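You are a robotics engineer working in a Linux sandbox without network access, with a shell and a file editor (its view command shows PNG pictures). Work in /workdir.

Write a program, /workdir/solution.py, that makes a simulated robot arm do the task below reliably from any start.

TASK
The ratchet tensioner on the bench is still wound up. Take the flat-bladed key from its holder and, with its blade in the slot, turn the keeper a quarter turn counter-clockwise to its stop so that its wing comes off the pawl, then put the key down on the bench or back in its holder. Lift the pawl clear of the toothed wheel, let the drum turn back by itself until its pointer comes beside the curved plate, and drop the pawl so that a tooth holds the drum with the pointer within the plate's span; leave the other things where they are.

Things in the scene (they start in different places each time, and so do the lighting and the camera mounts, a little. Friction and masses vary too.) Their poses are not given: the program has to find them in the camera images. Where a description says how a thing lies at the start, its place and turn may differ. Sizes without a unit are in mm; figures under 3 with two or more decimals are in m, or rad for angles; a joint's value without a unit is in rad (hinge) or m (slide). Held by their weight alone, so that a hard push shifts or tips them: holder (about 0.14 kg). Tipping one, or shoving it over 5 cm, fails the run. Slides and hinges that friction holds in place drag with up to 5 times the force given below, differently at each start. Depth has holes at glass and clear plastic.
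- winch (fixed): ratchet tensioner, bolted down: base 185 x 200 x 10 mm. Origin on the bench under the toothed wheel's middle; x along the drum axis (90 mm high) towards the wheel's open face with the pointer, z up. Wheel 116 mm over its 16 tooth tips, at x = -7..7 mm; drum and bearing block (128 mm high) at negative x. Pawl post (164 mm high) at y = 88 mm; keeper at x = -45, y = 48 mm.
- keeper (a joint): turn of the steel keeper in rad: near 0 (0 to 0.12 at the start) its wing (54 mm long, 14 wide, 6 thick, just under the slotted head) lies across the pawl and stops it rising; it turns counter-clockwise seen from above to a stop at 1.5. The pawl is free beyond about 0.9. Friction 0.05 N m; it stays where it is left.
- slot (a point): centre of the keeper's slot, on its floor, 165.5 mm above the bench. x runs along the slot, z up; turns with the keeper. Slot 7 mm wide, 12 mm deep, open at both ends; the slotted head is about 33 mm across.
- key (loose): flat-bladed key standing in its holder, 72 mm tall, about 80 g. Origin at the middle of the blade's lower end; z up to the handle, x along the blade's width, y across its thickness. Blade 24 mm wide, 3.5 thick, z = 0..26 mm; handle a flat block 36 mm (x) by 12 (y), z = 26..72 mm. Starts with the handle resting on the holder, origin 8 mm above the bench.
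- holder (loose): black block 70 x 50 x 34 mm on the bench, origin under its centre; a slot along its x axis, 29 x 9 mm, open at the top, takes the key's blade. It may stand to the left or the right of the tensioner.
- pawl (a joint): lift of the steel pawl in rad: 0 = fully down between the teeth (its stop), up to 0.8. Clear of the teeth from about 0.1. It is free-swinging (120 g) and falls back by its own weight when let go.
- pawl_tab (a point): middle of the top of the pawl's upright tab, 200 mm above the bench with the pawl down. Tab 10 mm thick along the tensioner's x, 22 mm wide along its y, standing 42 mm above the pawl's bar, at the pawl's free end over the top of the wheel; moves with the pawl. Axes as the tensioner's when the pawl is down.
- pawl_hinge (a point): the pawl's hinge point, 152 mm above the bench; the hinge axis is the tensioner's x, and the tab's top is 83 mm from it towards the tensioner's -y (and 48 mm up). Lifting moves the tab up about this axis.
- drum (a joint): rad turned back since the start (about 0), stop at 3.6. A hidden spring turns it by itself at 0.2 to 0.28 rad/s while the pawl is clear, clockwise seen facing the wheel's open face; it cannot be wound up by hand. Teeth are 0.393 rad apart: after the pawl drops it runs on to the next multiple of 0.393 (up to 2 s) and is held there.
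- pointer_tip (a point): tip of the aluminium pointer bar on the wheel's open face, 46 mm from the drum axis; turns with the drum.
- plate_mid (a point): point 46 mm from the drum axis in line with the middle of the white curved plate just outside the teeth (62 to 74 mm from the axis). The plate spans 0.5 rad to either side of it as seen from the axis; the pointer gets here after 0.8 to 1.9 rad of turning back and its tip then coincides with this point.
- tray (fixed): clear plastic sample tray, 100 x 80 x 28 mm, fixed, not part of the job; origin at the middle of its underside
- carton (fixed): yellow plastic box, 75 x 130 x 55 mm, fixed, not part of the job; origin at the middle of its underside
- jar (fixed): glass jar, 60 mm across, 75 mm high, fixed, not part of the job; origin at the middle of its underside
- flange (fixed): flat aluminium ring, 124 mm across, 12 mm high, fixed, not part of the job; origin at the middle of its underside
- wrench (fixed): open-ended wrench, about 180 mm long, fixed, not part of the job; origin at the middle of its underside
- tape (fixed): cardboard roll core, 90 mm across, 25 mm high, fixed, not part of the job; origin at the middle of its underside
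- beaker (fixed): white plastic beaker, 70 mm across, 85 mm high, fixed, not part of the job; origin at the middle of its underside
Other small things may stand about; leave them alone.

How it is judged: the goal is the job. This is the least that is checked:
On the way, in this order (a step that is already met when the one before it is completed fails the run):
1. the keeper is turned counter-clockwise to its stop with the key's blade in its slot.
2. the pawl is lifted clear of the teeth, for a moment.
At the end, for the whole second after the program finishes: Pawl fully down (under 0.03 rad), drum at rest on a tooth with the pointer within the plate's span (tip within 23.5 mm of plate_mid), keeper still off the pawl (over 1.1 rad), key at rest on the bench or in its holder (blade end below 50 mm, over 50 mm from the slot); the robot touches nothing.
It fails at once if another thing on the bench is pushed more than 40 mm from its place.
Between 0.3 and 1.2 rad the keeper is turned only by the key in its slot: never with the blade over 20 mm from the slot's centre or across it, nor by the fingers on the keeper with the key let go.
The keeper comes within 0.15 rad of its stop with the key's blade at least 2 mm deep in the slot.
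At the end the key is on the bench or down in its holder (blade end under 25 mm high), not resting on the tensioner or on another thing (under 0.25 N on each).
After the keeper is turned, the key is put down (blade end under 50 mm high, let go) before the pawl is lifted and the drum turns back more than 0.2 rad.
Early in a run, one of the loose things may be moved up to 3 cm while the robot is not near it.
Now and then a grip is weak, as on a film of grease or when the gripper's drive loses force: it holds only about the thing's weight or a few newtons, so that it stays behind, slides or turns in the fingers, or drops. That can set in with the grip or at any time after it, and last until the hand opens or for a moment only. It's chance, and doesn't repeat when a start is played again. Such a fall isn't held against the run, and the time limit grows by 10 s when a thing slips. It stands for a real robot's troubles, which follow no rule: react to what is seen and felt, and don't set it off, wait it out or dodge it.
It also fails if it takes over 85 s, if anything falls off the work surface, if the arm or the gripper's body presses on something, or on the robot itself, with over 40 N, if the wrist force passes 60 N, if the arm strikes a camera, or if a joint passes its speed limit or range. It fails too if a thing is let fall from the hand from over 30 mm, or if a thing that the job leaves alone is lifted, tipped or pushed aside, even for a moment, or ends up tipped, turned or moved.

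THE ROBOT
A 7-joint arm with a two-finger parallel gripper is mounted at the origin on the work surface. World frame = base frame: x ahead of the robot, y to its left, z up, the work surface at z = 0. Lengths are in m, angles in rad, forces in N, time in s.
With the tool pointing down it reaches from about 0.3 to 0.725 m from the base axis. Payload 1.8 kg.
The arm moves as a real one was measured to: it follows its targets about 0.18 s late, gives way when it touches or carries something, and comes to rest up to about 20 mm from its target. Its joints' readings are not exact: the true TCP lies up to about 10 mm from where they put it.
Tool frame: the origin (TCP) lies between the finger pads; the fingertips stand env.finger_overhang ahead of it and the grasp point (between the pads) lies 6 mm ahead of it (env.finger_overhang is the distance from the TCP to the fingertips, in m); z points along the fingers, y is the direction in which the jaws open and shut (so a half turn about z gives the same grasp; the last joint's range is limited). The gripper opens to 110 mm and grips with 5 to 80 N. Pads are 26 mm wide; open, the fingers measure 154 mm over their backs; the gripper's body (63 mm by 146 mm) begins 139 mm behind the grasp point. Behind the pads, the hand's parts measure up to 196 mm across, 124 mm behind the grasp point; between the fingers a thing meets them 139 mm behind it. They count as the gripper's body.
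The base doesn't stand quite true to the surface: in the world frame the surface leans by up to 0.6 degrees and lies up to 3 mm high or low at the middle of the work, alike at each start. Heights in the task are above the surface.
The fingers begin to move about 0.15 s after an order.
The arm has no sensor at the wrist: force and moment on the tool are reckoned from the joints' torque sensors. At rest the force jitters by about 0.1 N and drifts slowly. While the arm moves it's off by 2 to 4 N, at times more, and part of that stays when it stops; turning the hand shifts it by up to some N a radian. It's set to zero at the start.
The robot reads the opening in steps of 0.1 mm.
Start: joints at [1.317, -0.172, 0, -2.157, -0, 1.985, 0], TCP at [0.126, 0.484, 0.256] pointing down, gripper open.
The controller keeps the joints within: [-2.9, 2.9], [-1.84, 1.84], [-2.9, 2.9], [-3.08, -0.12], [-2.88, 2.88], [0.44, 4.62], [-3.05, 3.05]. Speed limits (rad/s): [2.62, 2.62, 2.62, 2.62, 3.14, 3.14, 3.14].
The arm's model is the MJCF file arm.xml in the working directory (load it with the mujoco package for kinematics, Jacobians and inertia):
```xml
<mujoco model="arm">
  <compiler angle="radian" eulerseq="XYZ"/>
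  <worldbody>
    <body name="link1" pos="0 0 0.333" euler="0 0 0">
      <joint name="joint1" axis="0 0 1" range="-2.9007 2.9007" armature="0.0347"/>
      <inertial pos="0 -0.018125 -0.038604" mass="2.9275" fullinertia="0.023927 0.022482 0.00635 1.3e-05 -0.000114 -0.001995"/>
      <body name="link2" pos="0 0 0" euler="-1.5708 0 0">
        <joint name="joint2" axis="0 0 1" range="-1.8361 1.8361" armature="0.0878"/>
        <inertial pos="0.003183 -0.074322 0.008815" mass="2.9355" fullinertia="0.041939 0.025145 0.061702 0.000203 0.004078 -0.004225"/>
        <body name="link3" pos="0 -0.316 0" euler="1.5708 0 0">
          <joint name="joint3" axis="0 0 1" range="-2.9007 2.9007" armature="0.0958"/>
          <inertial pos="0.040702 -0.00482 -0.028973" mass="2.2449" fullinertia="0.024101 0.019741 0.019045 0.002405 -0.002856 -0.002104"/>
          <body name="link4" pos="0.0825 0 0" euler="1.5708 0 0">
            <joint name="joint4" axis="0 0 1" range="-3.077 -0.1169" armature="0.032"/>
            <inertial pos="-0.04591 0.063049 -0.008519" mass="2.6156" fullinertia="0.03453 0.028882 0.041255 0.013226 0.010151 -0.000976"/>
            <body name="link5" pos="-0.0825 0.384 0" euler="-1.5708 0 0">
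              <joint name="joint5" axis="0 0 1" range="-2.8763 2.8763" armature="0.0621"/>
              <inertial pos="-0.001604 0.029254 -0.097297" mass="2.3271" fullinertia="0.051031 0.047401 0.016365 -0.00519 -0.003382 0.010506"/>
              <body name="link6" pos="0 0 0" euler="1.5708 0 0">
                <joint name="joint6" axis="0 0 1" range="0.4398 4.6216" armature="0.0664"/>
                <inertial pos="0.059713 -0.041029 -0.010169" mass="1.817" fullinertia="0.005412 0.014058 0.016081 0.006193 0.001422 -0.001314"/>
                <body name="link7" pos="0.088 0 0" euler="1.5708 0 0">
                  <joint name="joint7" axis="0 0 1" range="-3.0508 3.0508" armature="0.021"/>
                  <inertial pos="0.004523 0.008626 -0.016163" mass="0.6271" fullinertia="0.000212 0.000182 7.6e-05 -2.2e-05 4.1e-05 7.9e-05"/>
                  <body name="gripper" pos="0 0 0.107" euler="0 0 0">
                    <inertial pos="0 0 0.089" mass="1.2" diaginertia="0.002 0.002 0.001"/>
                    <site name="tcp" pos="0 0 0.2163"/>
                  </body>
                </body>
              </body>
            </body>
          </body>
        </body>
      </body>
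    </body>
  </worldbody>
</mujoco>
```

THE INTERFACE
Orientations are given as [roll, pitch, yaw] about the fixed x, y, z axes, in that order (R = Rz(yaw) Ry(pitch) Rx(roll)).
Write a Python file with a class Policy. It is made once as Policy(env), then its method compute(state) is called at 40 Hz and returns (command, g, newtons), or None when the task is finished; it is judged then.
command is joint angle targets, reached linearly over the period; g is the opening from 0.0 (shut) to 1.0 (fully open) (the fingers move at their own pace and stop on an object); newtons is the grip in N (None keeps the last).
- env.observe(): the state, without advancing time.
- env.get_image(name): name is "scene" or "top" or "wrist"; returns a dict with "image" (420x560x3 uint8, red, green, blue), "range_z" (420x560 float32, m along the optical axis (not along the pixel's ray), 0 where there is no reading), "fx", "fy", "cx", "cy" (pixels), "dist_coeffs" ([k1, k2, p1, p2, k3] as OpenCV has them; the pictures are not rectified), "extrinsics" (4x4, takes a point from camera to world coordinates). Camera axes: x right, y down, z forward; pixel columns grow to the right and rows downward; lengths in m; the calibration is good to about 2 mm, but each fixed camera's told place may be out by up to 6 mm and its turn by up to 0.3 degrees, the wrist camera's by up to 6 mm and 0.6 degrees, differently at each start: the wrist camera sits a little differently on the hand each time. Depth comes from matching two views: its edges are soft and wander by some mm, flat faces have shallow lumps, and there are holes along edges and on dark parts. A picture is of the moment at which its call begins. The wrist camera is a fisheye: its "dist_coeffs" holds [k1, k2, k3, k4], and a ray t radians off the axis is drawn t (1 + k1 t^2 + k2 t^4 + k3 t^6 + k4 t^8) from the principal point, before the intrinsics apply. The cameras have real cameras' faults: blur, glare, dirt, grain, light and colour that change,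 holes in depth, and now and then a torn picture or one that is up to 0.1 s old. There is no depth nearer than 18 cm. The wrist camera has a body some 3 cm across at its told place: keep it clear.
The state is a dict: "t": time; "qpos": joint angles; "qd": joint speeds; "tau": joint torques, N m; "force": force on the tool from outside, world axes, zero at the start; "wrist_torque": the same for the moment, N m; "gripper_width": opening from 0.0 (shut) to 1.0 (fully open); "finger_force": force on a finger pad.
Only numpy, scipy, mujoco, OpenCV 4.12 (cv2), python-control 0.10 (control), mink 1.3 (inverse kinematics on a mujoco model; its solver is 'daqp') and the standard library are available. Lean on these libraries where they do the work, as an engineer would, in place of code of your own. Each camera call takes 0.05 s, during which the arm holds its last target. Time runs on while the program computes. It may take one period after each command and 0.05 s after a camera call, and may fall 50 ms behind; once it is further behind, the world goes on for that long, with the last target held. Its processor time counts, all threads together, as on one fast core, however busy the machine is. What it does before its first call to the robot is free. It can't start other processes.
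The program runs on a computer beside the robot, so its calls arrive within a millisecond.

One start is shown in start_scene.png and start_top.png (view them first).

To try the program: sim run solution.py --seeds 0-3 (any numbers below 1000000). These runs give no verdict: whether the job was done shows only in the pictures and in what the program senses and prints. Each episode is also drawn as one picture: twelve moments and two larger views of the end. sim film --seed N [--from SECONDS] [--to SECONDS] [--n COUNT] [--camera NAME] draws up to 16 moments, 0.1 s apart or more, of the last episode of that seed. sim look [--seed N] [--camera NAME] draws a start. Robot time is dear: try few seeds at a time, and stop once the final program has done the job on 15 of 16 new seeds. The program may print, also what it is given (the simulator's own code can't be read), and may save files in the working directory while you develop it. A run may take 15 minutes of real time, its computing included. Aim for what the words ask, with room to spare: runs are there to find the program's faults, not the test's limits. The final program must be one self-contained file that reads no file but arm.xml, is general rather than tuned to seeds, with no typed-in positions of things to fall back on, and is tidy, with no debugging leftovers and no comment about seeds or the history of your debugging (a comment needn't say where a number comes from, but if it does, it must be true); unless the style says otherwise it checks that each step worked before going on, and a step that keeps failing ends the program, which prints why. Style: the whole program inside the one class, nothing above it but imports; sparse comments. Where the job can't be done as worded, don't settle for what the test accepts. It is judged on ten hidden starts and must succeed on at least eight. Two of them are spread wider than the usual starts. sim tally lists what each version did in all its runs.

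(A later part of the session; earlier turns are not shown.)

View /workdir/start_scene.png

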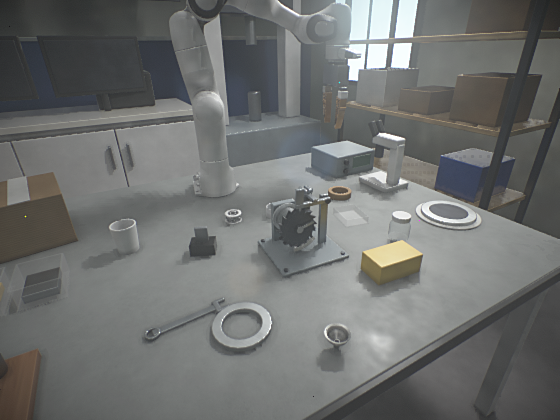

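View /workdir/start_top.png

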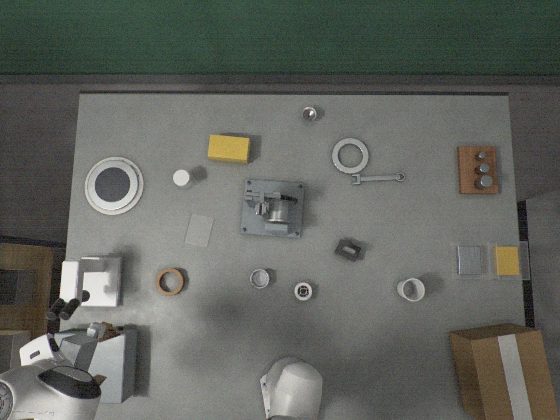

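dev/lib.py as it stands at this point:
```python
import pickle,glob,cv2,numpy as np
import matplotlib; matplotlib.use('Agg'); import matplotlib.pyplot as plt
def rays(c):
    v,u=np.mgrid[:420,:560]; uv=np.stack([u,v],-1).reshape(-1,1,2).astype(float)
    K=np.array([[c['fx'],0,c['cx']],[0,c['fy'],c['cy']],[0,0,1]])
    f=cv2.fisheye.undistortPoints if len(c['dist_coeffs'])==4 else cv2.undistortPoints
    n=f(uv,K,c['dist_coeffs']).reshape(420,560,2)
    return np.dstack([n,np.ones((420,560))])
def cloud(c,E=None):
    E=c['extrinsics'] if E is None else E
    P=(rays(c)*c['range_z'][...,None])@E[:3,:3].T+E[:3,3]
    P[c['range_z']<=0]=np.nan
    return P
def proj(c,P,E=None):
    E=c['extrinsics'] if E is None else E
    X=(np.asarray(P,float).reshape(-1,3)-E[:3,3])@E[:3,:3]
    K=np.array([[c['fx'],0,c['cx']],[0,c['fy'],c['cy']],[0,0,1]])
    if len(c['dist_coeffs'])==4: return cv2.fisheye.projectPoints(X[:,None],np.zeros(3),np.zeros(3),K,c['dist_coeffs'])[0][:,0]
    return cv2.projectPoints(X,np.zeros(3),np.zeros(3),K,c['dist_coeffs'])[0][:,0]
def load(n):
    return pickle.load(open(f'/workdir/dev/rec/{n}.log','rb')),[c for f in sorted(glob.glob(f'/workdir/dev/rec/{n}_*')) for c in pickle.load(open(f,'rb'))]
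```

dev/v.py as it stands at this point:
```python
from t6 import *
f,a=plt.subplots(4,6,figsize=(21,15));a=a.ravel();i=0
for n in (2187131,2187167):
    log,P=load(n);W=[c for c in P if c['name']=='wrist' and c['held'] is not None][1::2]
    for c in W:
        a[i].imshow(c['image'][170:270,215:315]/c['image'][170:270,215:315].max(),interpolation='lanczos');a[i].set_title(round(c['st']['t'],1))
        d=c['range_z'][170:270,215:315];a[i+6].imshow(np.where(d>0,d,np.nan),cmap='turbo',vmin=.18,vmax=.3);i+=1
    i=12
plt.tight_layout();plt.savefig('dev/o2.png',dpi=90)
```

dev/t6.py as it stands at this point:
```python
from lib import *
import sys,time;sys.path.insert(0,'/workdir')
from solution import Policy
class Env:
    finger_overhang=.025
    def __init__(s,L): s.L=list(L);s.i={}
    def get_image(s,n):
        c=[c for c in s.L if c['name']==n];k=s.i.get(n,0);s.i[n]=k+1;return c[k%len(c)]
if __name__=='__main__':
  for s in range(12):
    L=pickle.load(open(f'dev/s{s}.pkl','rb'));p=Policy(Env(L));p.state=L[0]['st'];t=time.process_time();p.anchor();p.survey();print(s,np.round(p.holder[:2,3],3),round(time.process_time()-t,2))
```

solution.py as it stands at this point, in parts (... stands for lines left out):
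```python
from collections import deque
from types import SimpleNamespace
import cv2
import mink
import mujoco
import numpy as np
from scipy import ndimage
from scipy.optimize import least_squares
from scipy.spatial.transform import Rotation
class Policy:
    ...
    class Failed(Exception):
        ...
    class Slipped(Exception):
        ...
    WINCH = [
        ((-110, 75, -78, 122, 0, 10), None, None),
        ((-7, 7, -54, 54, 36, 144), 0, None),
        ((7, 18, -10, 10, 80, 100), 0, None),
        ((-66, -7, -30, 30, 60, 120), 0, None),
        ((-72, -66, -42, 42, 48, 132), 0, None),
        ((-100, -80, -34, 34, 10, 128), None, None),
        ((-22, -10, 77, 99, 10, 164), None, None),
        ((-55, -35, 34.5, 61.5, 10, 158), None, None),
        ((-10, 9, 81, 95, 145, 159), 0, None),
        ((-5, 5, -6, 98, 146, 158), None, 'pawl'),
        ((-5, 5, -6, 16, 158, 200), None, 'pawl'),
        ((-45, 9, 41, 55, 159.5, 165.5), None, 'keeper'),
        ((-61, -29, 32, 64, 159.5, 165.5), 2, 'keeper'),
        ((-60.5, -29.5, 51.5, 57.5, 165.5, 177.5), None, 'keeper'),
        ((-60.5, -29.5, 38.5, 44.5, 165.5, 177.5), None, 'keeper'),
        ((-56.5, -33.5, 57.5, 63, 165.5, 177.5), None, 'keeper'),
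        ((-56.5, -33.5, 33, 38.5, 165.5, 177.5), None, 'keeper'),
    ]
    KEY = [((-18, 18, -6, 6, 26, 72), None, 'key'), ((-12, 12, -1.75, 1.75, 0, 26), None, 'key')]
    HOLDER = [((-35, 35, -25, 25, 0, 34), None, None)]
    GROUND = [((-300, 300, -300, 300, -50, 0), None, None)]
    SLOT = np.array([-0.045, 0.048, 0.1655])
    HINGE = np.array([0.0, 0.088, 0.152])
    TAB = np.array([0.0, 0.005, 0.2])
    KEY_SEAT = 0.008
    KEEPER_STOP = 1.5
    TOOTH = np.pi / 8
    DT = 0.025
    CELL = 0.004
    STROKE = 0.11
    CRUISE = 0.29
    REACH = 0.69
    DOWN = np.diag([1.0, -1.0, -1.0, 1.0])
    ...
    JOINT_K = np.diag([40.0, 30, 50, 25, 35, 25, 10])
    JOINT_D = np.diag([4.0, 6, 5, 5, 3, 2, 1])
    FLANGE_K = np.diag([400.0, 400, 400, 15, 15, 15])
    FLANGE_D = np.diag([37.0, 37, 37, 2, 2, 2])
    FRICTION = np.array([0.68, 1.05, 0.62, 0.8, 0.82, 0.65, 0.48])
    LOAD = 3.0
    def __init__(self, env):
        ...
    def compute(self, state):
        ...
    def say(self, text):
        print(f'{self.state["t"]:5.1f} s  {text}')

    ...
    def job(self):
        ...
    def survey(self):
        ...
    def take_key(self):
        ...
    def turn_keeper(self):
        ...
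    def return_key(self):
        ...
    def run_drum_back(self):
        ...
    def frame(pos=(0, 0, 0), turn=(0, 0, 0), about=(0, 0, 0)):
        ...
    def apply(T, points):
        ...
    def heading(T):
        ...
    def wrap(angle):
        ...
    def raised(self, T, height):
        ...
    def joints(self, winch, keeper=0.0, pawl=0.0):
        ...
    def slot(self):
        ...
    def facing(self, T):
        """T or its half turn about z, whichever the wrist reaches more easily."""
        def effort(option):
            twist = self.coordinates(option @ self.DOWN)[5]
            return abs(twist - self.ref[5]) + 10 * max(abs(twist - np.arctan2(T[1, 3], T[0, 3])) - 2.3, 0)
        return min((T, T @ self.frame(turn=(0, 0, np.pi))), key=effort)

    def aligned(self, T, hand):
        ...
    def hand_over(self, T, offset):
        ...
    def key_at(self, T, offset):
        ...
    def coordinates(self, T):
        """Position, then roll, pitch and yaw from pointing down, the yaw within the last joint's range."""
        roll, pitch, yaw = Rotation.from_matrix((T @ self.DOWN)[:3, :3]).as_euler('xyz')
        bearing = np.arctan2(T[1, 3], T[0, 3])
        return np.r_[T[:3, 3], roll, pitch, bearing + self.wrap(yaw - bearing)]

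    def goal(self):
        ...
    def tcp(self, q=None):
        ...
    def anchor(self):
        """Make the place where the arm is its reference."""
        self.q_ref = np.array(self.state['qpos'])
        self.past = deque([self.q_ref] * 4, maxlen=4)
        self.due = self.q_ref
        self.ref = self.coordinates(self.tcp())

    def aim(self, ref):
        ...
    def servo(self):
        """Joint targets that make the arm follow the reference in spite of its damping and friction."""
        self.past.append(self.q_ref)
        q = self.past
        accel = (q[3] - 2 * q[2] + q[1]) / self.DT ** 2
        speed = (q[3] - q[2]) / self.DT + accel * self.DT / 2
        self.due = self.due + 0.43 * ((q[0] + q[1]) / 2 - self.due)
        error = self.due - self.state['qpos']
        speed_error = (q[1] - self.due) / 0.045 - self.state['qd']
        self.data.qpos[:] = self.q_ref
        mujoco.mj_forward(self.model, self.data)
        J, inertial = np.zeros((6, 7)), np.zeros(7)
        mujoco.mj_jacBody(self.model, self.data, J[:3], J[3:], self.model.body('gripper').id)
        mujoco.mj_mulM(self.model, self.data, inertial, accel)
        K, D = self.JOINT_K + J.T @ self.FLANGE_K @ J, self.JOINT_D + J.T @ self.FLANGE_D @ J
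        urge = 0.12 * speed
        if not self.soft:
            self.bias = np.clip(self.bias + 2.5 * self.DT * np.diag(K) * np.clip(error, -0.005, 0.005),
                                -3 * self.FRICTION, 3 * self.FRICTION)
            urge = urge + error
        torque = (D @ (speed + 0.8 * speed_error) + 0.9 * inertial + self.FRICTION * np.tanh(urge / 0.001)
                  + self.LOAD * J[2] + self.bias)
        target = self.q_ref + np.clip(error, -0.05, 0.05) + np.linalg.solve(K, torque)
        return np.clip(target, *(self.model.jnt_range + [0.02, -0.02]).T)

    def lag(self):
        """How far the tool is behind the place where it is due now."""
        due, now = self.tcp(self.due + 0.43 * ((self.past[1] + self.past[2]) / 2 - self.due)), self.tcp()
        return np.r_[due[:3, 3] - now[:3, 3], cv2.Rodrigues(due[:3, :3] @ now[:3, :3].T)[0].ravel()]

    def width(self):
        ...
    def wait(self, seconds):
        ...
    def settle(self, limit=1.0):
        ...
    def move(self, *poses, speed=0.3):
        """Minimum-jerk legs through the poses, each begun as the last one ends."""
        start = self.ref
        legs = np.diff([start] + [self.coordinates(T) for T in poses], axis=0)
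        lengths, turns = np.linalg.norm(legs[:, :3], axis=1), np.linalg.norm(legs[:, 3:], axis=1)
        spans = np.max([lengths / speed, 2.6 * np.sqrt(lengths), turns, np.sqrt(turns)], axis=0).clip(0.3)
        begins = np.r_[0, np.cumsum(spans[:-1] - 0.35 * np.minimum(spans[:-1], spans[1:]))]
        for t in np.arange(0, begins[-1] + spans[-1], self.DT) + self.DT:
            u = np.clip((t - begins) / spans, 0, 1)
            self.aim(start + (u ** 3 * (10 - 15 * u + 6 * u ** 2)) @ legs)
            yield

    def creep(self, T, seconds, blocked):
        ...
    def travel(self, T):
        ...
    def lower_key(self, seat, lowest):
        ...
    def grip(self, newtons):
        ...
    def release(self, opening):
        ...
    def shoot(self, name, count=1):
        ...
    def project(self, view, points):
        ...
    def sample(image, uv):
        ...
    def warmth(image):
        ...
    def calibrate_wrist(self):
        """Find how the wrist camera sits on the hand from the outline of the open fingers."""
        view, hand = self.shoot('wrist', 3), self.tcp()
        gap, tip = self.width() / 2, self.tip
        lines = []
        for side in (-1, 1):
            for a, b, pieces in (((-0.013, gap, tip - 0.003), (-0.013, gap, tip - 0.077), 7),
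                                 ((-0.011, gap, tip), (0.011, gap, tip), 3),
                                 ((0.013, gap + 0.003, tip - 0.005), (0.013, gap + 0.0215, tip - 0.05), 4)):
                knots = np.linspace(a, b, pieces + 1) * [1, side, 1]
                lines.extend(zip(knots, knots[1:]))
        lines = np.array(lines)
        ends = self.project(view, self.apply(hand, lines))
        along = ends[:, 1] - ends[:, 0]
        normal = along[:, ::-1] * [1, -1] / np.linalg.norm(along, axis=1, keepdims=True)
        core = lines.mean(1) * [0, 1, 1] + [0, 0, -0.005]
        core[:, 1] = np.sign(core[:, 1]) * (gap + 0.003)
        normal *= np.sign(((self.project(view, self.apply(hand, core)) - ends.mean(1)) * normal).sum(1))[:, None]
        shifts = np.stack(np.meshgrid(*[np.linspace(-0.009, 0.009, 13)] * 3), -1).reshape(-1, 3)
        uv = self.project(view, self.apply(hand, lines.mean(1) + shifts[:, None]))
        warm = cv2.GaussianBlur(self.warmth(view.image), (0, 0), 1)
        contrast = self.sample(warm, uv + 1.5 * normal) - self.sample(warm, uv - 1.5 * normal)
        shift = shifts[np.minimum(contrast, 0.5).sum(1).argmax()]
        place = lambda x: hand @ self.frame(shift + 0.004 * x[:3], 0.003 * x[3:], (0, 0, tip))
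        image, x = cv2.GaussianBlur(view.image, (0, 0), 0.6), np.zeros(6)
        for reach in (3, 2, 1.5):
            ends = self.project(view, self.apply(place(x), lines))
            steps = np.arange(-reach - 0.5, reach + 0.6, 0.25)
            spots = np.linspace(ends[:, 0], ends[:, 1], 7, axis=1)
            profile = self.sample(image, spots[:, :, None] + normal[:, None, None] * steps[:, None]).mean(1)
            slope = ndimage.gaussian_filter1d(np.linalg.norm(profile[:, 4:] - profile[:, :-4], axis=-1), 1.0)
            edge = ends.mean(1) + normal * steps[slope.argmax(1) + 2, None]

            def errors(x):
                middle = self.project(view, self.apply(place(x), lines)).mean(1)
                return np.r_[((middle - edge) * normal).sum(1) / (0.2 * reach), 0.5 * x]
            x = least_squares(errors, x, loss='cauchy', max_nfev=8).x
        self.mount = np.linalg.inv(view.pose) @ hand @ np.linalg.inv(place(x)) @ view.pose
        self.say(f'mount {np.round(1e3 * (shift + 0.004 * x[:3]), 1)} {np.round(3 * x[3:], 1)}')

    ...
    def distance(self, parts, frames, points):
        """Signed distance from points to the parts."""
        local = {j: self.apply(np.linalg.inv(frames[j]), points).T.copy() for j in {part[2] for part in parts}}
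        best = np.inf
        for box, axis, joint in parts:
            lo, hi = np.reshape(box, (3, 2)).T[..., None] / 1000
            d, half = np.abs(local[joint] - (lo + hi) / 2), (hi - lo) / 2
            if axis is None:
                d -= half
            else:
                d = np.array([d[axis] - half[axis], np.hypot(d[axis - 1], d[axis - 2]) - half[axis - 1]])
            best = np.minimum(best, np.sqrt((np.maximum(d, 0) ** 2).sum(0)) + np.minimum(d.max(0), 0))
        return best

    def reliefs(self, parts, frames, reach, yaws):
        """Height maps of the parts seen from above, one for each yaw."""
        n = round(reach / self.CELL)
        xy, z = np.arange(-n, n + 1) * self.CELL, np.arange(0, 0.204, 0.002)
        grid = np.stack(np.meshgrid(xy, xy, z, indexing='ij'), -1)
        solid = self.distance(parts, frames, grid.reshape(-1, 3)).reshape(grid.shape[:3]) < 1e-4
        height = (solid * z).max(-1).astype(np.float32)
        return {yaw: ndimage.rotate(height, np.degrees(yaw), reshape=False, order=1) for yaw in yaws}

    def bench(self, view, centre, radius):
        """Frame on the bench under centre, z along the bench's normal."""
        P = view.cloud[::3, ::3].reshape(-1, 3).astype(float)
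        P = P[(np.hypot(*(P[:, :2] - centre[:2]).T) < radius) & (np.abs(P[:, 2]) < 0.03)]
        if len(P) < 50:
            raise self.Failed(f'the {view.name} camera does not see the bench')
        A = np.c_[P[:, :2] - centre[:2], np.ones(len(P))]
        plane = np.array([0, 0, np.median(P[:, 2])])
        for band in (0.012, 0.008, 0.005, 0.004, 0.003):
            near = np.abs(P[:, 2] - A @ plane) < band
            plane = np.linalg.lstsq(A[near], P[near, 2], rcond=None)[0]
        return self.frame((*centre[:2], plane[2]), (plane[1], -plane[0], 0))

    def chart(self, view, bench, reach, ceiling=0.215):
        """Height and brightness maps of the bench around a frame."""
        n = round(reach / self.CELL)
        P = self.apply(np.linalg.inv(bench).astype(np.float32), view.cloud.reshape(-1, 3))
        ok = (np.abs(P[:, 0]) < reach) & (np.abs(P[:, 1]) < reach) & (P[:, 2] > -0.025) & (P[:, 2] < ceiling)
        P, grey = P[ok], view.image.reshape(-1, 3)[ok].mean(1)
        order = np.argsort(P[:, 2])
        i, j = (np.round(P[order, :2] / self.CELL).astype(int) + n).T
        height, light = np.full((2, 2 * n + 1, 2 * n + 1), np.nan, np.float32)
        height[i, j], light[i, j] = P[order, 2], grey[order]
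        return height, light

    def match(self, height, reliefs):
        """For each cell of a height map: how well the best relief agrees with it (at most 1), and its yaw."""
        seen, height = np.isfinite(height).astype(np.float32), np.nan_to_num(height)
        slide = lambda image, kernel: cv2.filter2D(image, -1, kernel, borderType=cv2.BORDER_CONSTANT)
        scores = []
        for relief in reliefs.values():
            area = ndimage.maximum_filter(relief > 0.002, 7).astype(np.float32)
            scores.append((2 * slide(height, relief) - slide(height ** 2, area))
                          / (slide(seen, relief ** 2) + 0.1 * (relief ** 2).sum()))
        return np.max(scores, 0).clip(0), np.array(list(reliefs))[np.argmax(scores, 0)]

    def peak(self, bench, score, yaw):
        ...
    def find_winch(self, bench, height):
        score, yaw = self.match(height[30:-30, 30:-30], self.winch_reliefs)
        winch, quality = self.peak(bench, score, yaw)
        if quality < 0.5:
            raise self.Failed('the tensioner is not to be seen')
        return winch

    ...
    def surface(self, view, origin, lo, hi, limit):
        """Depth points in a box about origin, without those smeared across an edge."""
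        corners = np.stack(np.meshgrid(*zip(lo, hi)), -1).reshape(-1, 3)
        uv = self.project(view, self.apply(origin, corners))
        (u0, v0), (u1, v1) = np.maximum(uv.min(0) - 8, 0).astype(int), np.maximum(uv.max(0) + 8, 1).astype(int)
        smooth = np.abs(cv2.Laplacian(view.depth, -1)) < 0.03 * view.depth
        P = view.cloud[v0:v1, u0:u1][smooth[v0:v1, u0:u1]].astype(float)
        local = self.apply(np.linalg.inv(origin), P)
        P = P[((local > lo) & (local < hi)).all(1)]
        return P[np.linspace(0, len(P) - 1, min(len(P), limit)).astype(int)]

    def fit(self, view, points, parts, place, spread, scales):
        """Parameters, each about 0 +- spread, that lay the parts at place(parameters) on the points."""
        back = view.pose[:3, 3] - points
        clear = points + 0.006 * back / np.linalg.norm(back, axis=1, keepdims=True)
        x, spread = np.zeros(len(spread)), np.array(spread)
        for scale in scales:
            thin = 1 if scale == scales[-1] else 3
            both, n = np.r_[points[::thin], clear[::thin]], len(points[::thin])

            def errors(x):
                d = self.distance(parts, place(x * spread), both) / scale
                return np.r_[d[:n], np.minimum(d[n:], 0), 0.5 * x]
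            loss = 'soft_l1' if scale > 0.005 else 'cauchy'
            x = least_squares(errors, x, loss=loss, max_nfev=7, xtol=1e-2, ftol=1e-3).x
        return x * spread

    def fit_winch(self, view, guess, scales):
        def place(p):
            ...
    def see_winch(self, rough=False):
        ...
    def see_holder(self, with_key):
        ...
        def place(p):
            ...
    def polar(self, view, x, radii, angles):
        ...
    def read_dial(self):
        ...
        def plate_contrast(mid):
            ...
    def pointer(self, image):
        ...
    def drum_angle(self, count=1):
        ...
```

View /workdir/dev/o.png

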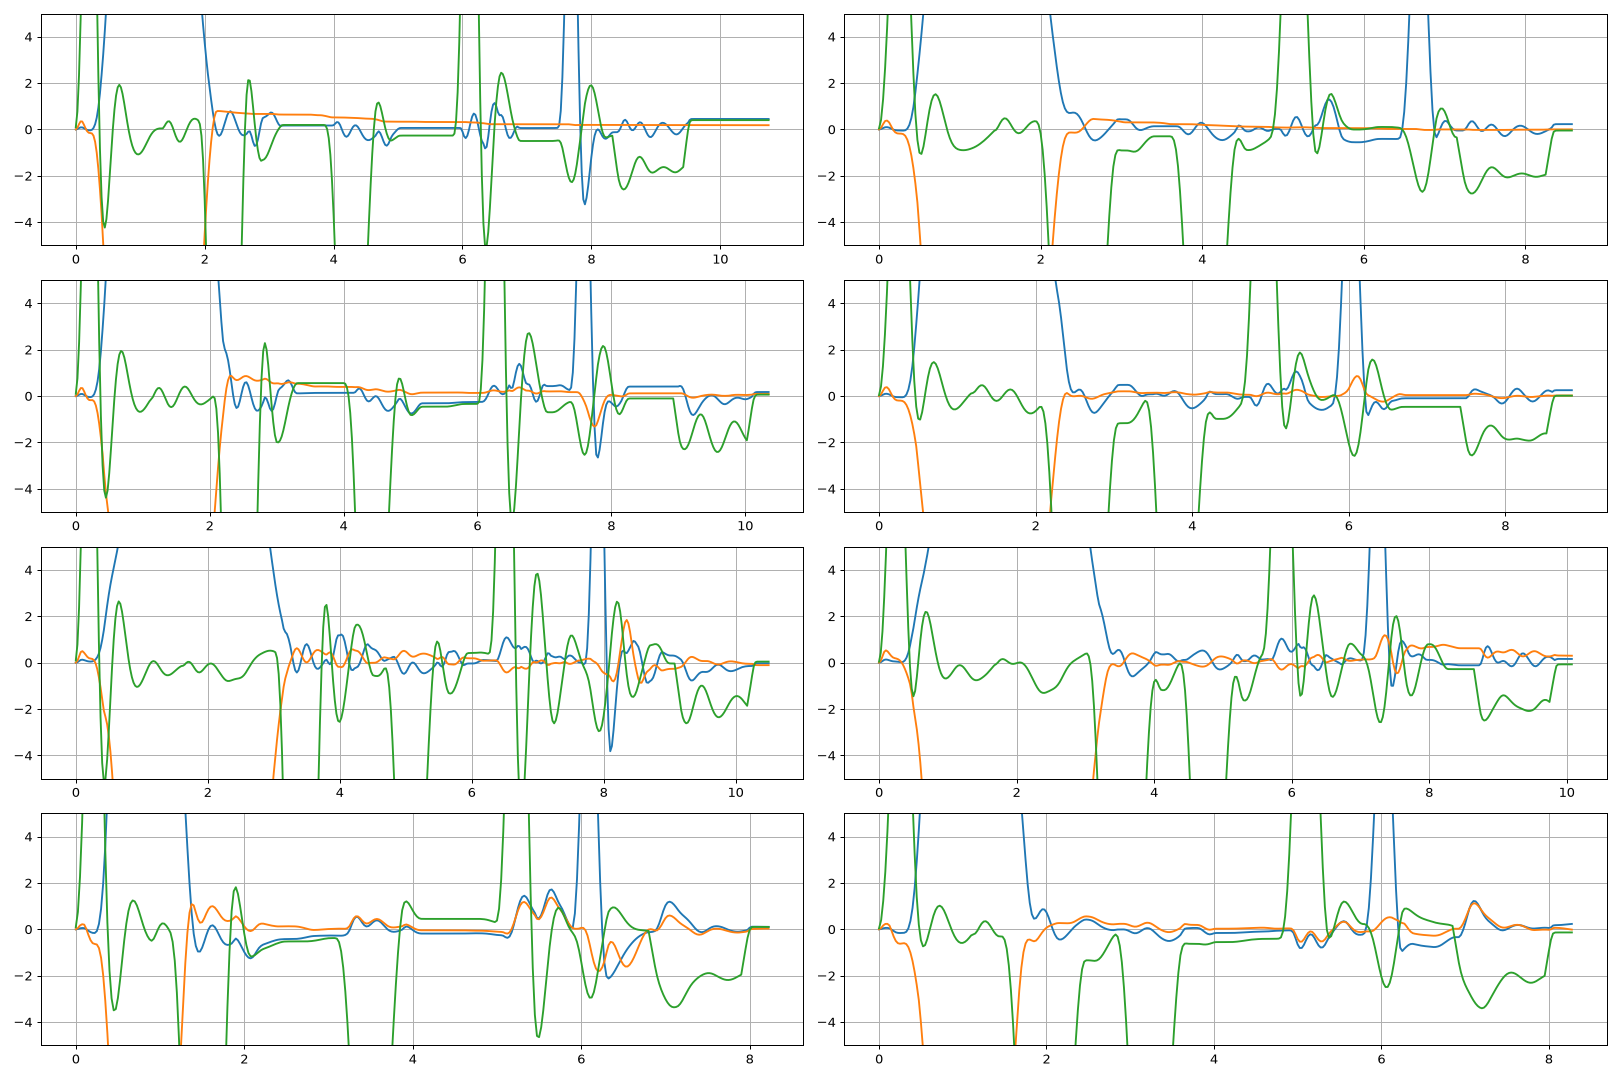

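```bash
cd /workdir; cat > dev/t9.py <<'E'
from t6 import *
f,a=plt.subplots(4,6,figsize=(21,14));a=a.ravel();i=0
for n in (2187131,2187167):
    log,P=load(n);p=Policy(Env(P));p.state=log[0];p.anchor();p.survey()
    S=[c for c in P if c['name']=='scene'];p.env=Env(S);v=p.shoot('scene',12)
    g=np.arange(-.09,.09,.0005);y,z=np.meshgrid(g,-g);uv=p.project(v,p.apply(p.dial,np.dstack([.011+0*y,y,z])))
    for c in (S[0],S[20],S[28],S[-1]):
        I=p.sample(c['image'].astype(np.float32),uv);a[i].imshow(I/I.max(),extent=(-90,90,-90,90));t=p.pointer(c['image']);a[i].plot([0,46*np.cos(t)],[0,-46*np.sin(t)],'r',lw=.7);i+=1
    t=[c['st']['t'] for c in S[12:]];a[i].plot(t,[p.pointer(c['image'])-p.pointer_start for c in S[12:]],'.');a[i].grid();i+=1
    an=np.arange(0,2*np.pi,2*np.pi/256);px=p.polar(v,.005,np.arange(.051,.0571,.002),an)
    ring=lambda im:p.sample(im.astype(np.float32).mean(-1),px).mean(0)
    def band(r): 
        F=np.fft.fft(np.log(r));k=np.arange(256);return np.fft.ifft(F*np.exp(-.5*((k-16)/2.5)**2))
    b0=band(ring(v.image));ph=[np.angle((b0*band(ring(c['image'])).conj()).sum())/16 for c in S[12:]]
    a[i].plot(t,np.unwrap(ph,period=np.pi/8),'.');a[i].grid();i+=1
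    a[i].imshow([ring(c['image']) for c in S[10:]],aspect='auto');i+=6
plt.tight_layout();plt.savefig('dev/o.png',dpi=90)
E
python dev/t9.py
cat > dev/t10.py <<'E'
from t6 import *
np.set_printoptions(suppress=True,linewidth=200)
f,a=plt.subplots(2,6,figsize=(21,10));a=a.ravel();i=0
for n in (2187131,2187167):
    log,P=load(n);W=[c for c in P if c['name']=='wrist' and c['held'] is not None];p=Policy(Env(P))
    for c in zip(W[::2],W[1::2]):
        p.env=Env(c);p.state=c[0]['st'];p.mount=c[0]['mount'];p.held=c[0]['held'];v=p.shoot('wrist',2);hand=p.tcp()
        X=p.surface(v,hand,(-.03,-.004,-.04),(.05,.004,.04),1000)
        L=p.apply(np.linalg.inv(hand@p.held),X)*1e3;a[i].plot(L[:,0],L[:,2],'.',ms=3);a[i].plot([-18,18,18,-18,-18],[26,26,72,72,26]);a[i].set_aspect(1);i+=1
        place=lambda q:{'key':hand@p.frame((q[0],0,q[1]),(0,q[2],0),(0,0,.006))@p.held}
        q=p.fit(v,X,p.KEY,place,[.003,.005,.1],(.003,.001));print(round(p.state['t'],1),len(X),np.round(q*1e3,1),np.mean(abs(p.distance(p.KEY,place(q),X))<.0015).round(2))
plt.tight_layout();plt.savefig('dev/o2.png',dpi=90)
E
python dev/t10.py
```

View /workdir/dev/o.png

View /workdir/dev/o2.png

```text
  0.0 s  mount [-2.4 -3.1 -3.4] [ 0.5 -4.8 -2.9]
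  0.0 s  pointer -0.22 plate 1.60 c 0.028 q 0.90
  0.0 s  mount [-4.1  2.4 -1.2] [-3.7 -1.1 11. ]
  0.0 s  pointer -0.22 plate 1.44 c 0.067 q 0.89
8.3 159 [1.1 1.2 5.4] 0.88
11.4 41 [ 1.2  0.8 -5.8] 1.0
12.7 117 [  0.9   1.1 -18.1] 1.0
14.4 69 [  1.3   0.6 -42.3] 1.0
21.2 184 [  1.2   1.  -10.8] 1.0
23.9 95 [ 1.4  1.1 -5.7] 0.96
8.2 358 [ 1.9  0.9 46.9] 0.7
11.4 204 [  1.6   0.4 -36.2] 1.0
13.2 218 [ 1.9  0.9 -4.5] 1.0
14.9 214 [  1.8   0.7 -17.6] 1.0
22.0 177 [1.1 7.4 9.7] 1.0
24.7 184 [1.  7.4 9.1] 0.99
```

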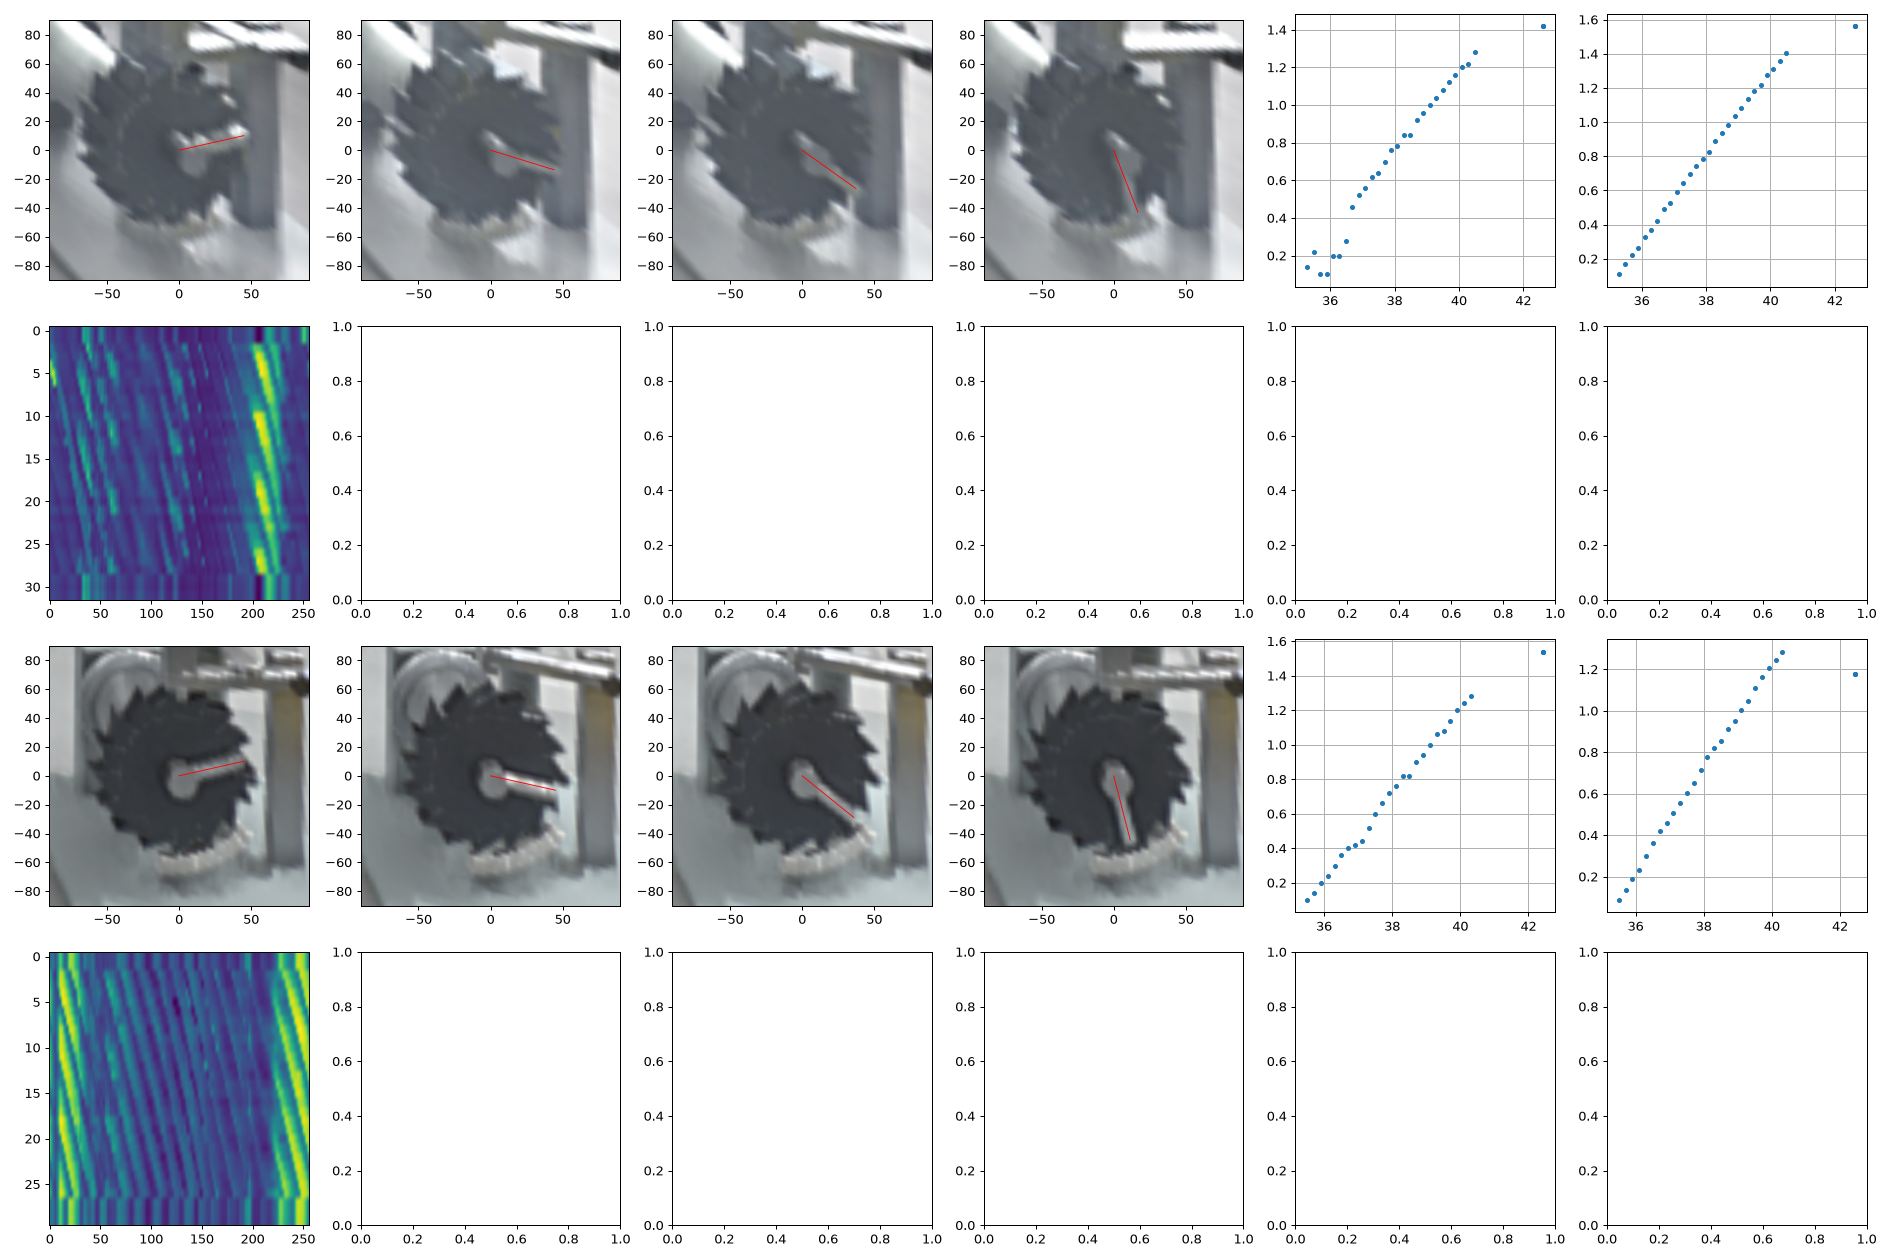

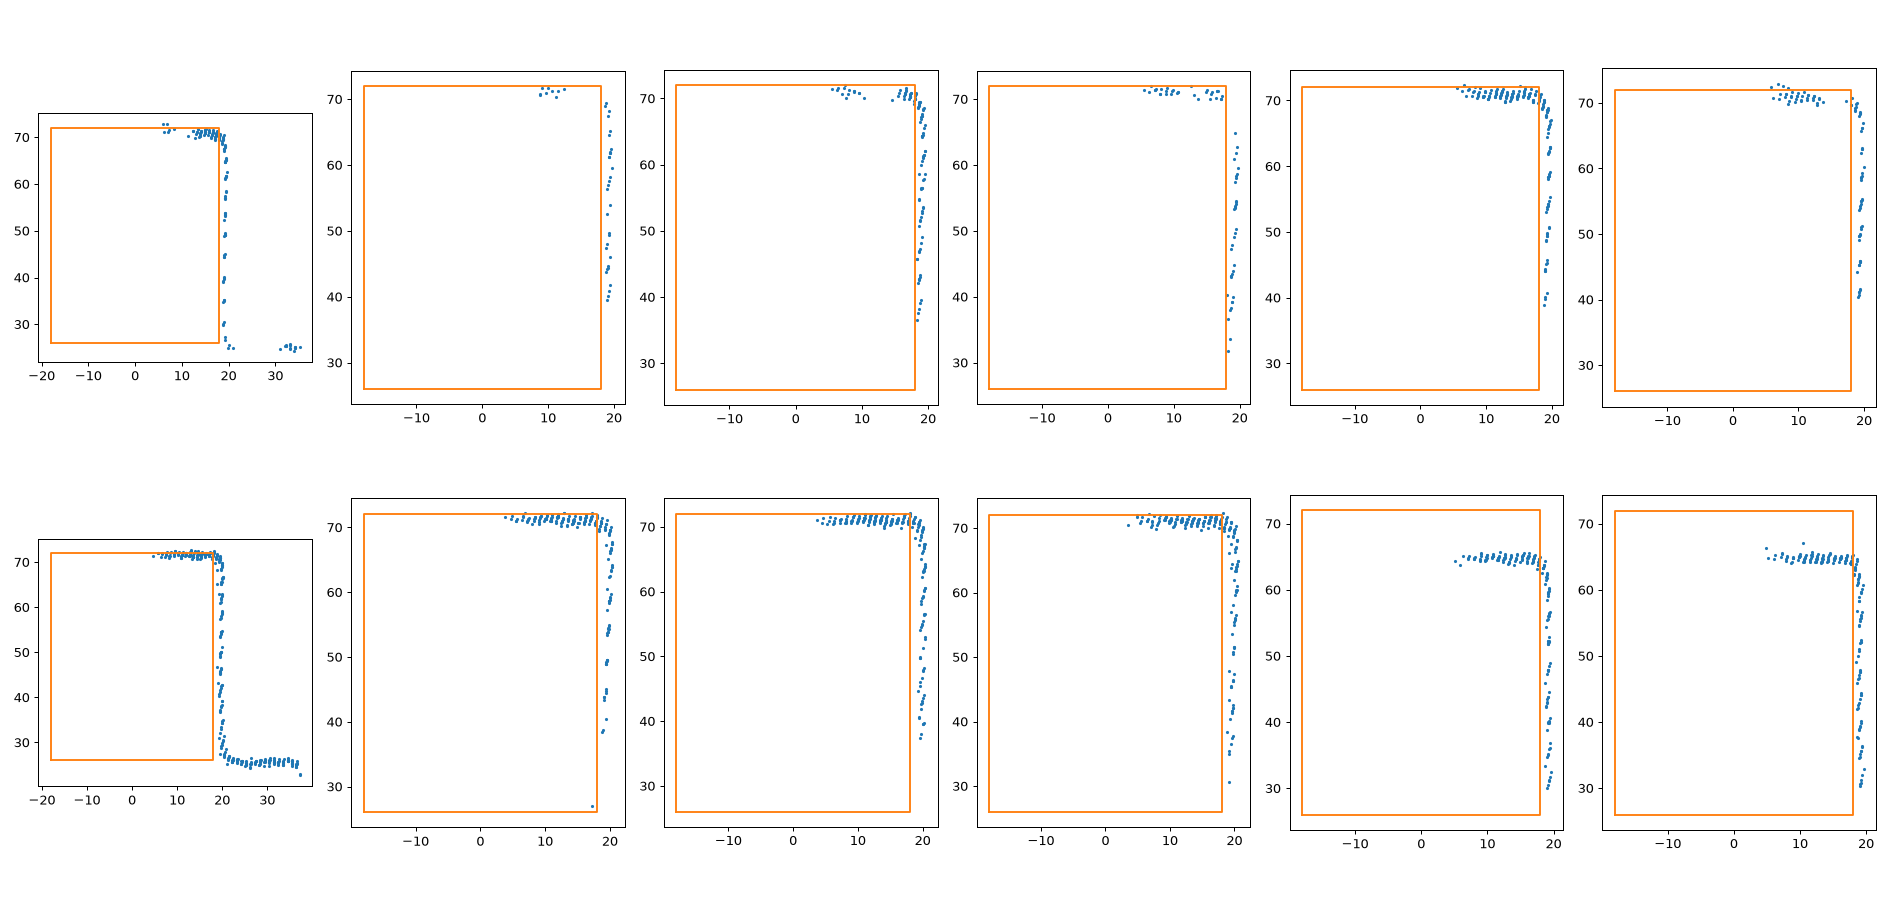

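```bash
cd /workdir; cat > solution.py <<'E'
from collections import deque
from itertools import product
from types import SimpleNamespace

import cv2
import mink
import mujoco
import numpy as np
from scipy import ndimage
from scipy.optimize import least_squares
from scipy.spatial.transform import Rotation


class Policy:
    """Turns the keeper with the key, puts the key away and lets the drum run back to the plate."""

    class Failed(Exception):
        """The job cannot go on."""

    class Mishap(Exception):
        """A step went wrong and may be tried again."""

    # Parts: (x0, x1, y0, y1, z0, z1) in mm, the axis a round part lies along, the frame that carries it.
    KEEPER = [
        ((-45, 9, 41, 55, 159.5, 165.5), None, 'keeper'),
        ((-61, -29, 32, 64, 159.5, 165.5), 2, 'keeper'),
        ((-60.5, -29.5, 51.5, 57.5, 165.5, 177.5), None, 'keeper'),
        ((-60.5, -29.5, 38.5, 44.5, 165.5, 177.5), None, 'keeper'),
        ((-56.5, -33.5, 57.5, 63, 165.5, 177.5), None, 'keeper'),
        ((-56.5, -33.5, 33, 38.5, 165.5, 177.5), None, 'keeper'),
    ]
    WINCH = KEEPER + [
        ((-110, 75, -78, 122, 0, 10), None, 'base'),
        ((-7, 7, -54, 54, 36, 144), 0, 'base'),
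        ((7, 18, -10, 10, 80, 100), 0, 'base'),
        ((-66, -7, -30, 30, 60, 120), 0, 'base'),
        ((-72, -66, -42, 42, 48, 132), 0, 'base'),
        ((-100, -80, -34, 34, 10, 128), None, 'base'),
        ((-22, -10, 77, 99, 10, 164), None, 'base'),
        ((-55, -35, 34.5, 61.5, 10, 158), None, 'base'),
        ((-10, 9, 81, 95, 145, 159), 0, 'base'),
        ((-5, 5, -6, 98, 146, 158), None, 'pawl'),
        ((-5, 5, -6, 16, 158, 200), None, 'pawl'),
    ]
    KEY = [((-18, 18, -6, 6, 26, 72), None, 'key'), ((-12, 12, -1.75, 1.75, 0, 26), None, 'key')]
    HOLDER = [((-35, 35, -25, 25, 0, 34), None, 'holder')]
    BENCH = [((-900, 900, -900, 900, -50, 0), None, 'bench')]
    HAND = [
        ((-13, 13, 0, 22, -30, 25), None, 'left'), ((-16, 16, 0, 43, -118, -30), None, 'left'),
        ((-13, 13, -22, 0, -30, 25), None, 'right'), ((-16, 16, -43, 0, -118, -30), None, 'right'),
        ((-36, 36, -102, 102, -216, -114), None, 'hand'), ((40, 90, -10, 40, -220, -170), None, 'hand'),
        ((-70, 70, -70, 70, -420, -216), 2, 'hand'),
    ]
    SLOT = np.array([-0.045, 0.048, 0.1655])
    HINGE = np.array([0.0, 0.088, 0.152])
    TAB = np.array([0.0, 0.005, 0.2])
    KEY_SEAT = 0.008
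    KEY_BITE = 0.036
    KEEPER_STOP = 1.5
    TOOTH = np.pi / 8
    DRUM_SPEED = 0.24

    DT = 0.025
    CELL = 0.004
    STROKE = 0.11
    CRUISE = 0.3
    REACH = 0.69
    DOWN = np.diag([1.0, -1.0, -1.0, 1.0])
    HALF_TURN = np.diag([-1.0, -1.0, 1.0, 1.0])

    # The arm's own impedance (joints, then flange), friction and sag, fitted to its measured response.
    JOINT_K = np.diag([40.0, 30, 50, 25, 35, 25, 10])
    JOINT_D = np.diag([4.0, 6, 5, 5, 3, 2, 1])
    FLANGE_K = np.diag([400.0, 400, 400, 15, 15, 15])
    FLANGE_D = np.diag([37.0, 37, 37, 2, 2, 2])
    FRICTION = np.array([0.68, 1.05, 0.62, 0.8, 0.82, 0.65, 0.48])
    LOAD = 3.3
    FOLLOW = 0.43

    def __init__(self, env):
        self.env = env
        self.tip = env.finger_overhang
        self.model = mujoco.MjModel.from_xml_path('arm.xml')
        self.data = mujoco.MjData(self.model)
        self.ik = mink.Configuration(self.model)
        self.tool_task = mink.FrameTask('tcp', 'site', position_cost=1.0, orientation_cost=0.5)
        self.elbow_task = mink.PostureTask(self.model, cost=[0, 0, 0.02, 0, 0, 0, 0])
        self.elbow_task.set_target(np.zeros(7))
        self.limits = [mink.ConfigurationLimit(self.model, min_distance_from_limits=0.08)]
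        origin = self.winch_frames(np.eye(4), 0, 0) | {'holder': np.eye(4), 'key': self.frame((0, 0, self.KEY_SEAT))}
        self.winch_reliefs = self.reliefs(self.WINCH, origin, 0.168, np.arange(0, 6.28, 0.15))
        self.holder_reliefs = self.reliefs(self.HOLDER + self.KEY, origin, 0.06, np.arange(0, 3.14, 0.175))
        self.winch_skin = self.skin(self.WINCH[len(self.KEEPER):], 0.008)
        self.key_skin = self.skin(self.KEY, 0.004)
        self.rays = {}
        self.mount = np.eye(4)
        self.bias = np.zeros(7)
        self.soft = False
        self.opening, self.newtons = self.STROKE, 40.0
        self.held = self.key_place = None
        self.keeper, self.pawl, self.drum = 0.06, 0.0, 0.0
        self.steps = self.job()

    def compute(self, state):
        self.state = state
        if self.held is not None and not self.empty():
            self.key_place = self.tcp()[:3, 3]
        try:
            next(self.steps)
        except StopIteration:
            return None
        except self.Failed as why:
            self.say(f'stopping: {why}')
            return None
        return self.servo(), self.opening / self.STROKE, self.newtons

    def say(self, text):
        print(f'{self.state["t"]:5.1f} s  {text}')

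    # ---- the job

    def job(self):
        self.anchor()
        self.survey()
        yield from self.persist(self.take_key, 4, 'the key could not be taken from its holder')
        yield from self.persist(self.turn_keeper, 8, 'the keeper could not be turned to its stop')
        yield from self.persist(self.put_key_away, 5, 'the key could not be put down')
        self.read_plate()
        yield from self.persist(self.run_drum_back, 5, 'the drum could not be brought to the plate')
        self.say('done')

    def persist(self, step, tries, complaint):
        for _ in range(tries):
            try:
                if (yield from step()):
                    return
            except self.Mishap as what:
                self.soft = False
                self.say(what)
        raise self.Failed(complaint)

    def take_key(self):
        if self.held is None:
            self.opening = 0.05
            self.holder = self.holder_guesses[0]
            yield from self.travel(self.facing(self.holder) @ self.frame((-0.01, 0, 0.15)) @ self.DOWN)
            key = self.see_key_in_holder(search=True)
            if key is None:
                self.holder_guesses.rotate(-1)
                raise self.Mishap('no key in a holder here')
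            self.key_place = key[:3, 3]
            yield from self.grasp_upright(self.facing(key), 0.05)
        return True

    def turn_keeper(self):
        if self.held is None:
            yield from self.pick_up(*(yield from self.find_key()), upright=True)
        if self.lean() > 0.9:
            yield from self.lay_key()
            return False
        firm = yield from self.insert_key()
        if not firm or self.weak() or self.lean() > 0.2:
            yield from self.let_go(0.07, 0.7)
            raise self.Mishap('leaving the key in the slot to take it anew')
        felt_stop = yield from self.twist_key()
        yield from self.move(self.raised(self.goal(), 0.048), speed=0.07)
        self.soft = False
        yield from self.move(self.goal() @ self.frame((-0.025, 0, -0.01)))
        yield from self.settle()
        self.see_winch(self.shoot('wrist', 2))
        if self.keeper < self.KEEPER_STOP - (0.1 if felt_stop else 0.05):
            self.check_key()
            raise self.Mishap(f'the keeper is only at {self.keeper:.2f} rad')
        self.say(f'keeper at {self.keeper:.2f} rad')
        return True

    def put_key_away(self):
        if self.held is None:
            key, view = yield from self.find_key()
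            if self.in_holder(key) or self.on_bench(key, view):
                self.say('key at rest in its holder' if self.in_holder(key) else 'key at rest on the bench')
                return True
            yield from self.pick_up(key, view, upright=False)
        self.check_key()
        if self.lean() > 0.65:
            yield from self.lay_key()
            return False
        yield from self.seat_key()
        yield from self.let_go(0.05)
        yield from self.move(self.raised(self.goal(), 0.025))
        yield from self.settle()
        if self.see_key_in_holder() is None:
            raise self.Mishap('the key is not seen in its holder')
        self.say('key back in its holder')
        return True

    def run_drum_back(self):
        over_tab = lambda height: (self.winch @ self.frame(self.TAB + [0, 0, self.tip + height], (0, 0, np.pi / 2))
                                   @ self.DOWN)
        self.opening = 0.045
        yield from self.travel(over_tab(0.02))
        self.see_winch(self.shoot('wrist', 2))
        if self.keeper < 1.1:
            raise self.Failed('the keeper is back over the pawl')
        if self.drum < (self.teeth - 0.5) * self.TOOTH:
            yield from self.approach(over_tab(-0.028))
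            try:
                yield from self.hold_pawl_clear()
            finally:
                self.opening, self.soft = 0.045, False
            yield from self.release(0.045, 0.1)
            yield from self.move(over_tab(0.03))
            yield from self.await_drum()
            self.see_winch(self.shoot('wrist', 2))
        if self.drum < (self.teeth - 0.5) * self.TOOTH:
            raise self.Mishap(f'the pawl came down early, the drum is at {self.drum:.2f} rad')
        if self.pawl > 0.03:
            raise self.Mishap(f'the pawl is still {self.pawl:.2f} rad up')
        if abs(self.drum - self.plate) > 0.5:
            raise self.Failed(f'the drum ran past the plate, to {self.drum:.2f} rad')
        self.say(f'pawl down, drum at {self.drum:.2f} rad (pointer {self.pointer_turn():.2f}), plate at {self.plate:.2f}')
        return True

    # ---- handling the key

    def lean(self):
        """Angle between the key and the fingers."""
        return np.arccos(np.clip(-self.held[2, 2], -1, 1))

    def check_key(self):
        if self.empty():
            self.held = None
            raise self.Mishap('the key slipped from the fingers')

    def key_at(self, T, offset):
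        return T @ self.frame(offset) @ np.linalg.inv(self.held)

    def key_in(self, T):
        return np.linalg.inv(T) @ self.tcp() @ self.held

    def grasp_upright(self, key, opening):
        hand = key @ self.frame((0, 0, self.KEY_BITE + self.tip)) @ self.DOWN
        self.opening = opening
        yield from self.move(self.raised(hand, 0.048))
        yield from self.grasp(key, hand, 50)

    def grasp(self, key, hand, newtons):
        yield from self.approach(hand)
        if not (yield from self.grip(newtons)):
            yield from self.let_go(0.06)
            raise self.Mishap('no firm grip on the key')
        self.held = np.linalg.inv(hand) @ key

    def pick_up(self, key, view, upright):
        if self.in_slot(key):
            along = (np.linalg.inv(self.slot()) @ key)[0, 3]
            yield from self.grasp_upright(self.slot() @ self.frame((along, 0, 0)), 0.07)
        elif self.in_holder(key):
            along = (np.linalg.inv(self.holder) @ key)[0, 3]
            yield from self.grasp_upright(self.facing(self.holder @ self.frame((along, 0, self.KEY_SEAT))), 0.06)
        else:
            held, opening = self.plan_grasp(key, view, upright)
            self.opening = 0.07
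            yield from self.travel(key @ np.linalg.inv(held) @ self.frame((0, 0, -0.045)))
            self.opening = opening
            key = self.refit_key(self.shoot('wrist', 2), key)
            yield from self.grasp(key, key @ np.linalg.inv(held), 70)
            yield from self.move(self.goal() @ self.frame((0, 0, -0.03)), speed=0.06, stop=self.jammed())

    def carry(self, T):
        """Lift the key clear, take it to T and look at it there."""
        if self.goal()[2, 3] < self.CRUISE - 0.03:
            if (yield from self.move(self.raised(self.goal(), 0.045), speed=0.07, stop=self.jammed())):
                yield from self.let_go(self.width() + 0.02)
                raise self.Mishap('the key is caught')
        self.check_key()
        yield from self.travel(T)
        return self.look_with_key()

    def look_with_key(self):
        self.check_key()
        view = self.shoot('wrist', 2)
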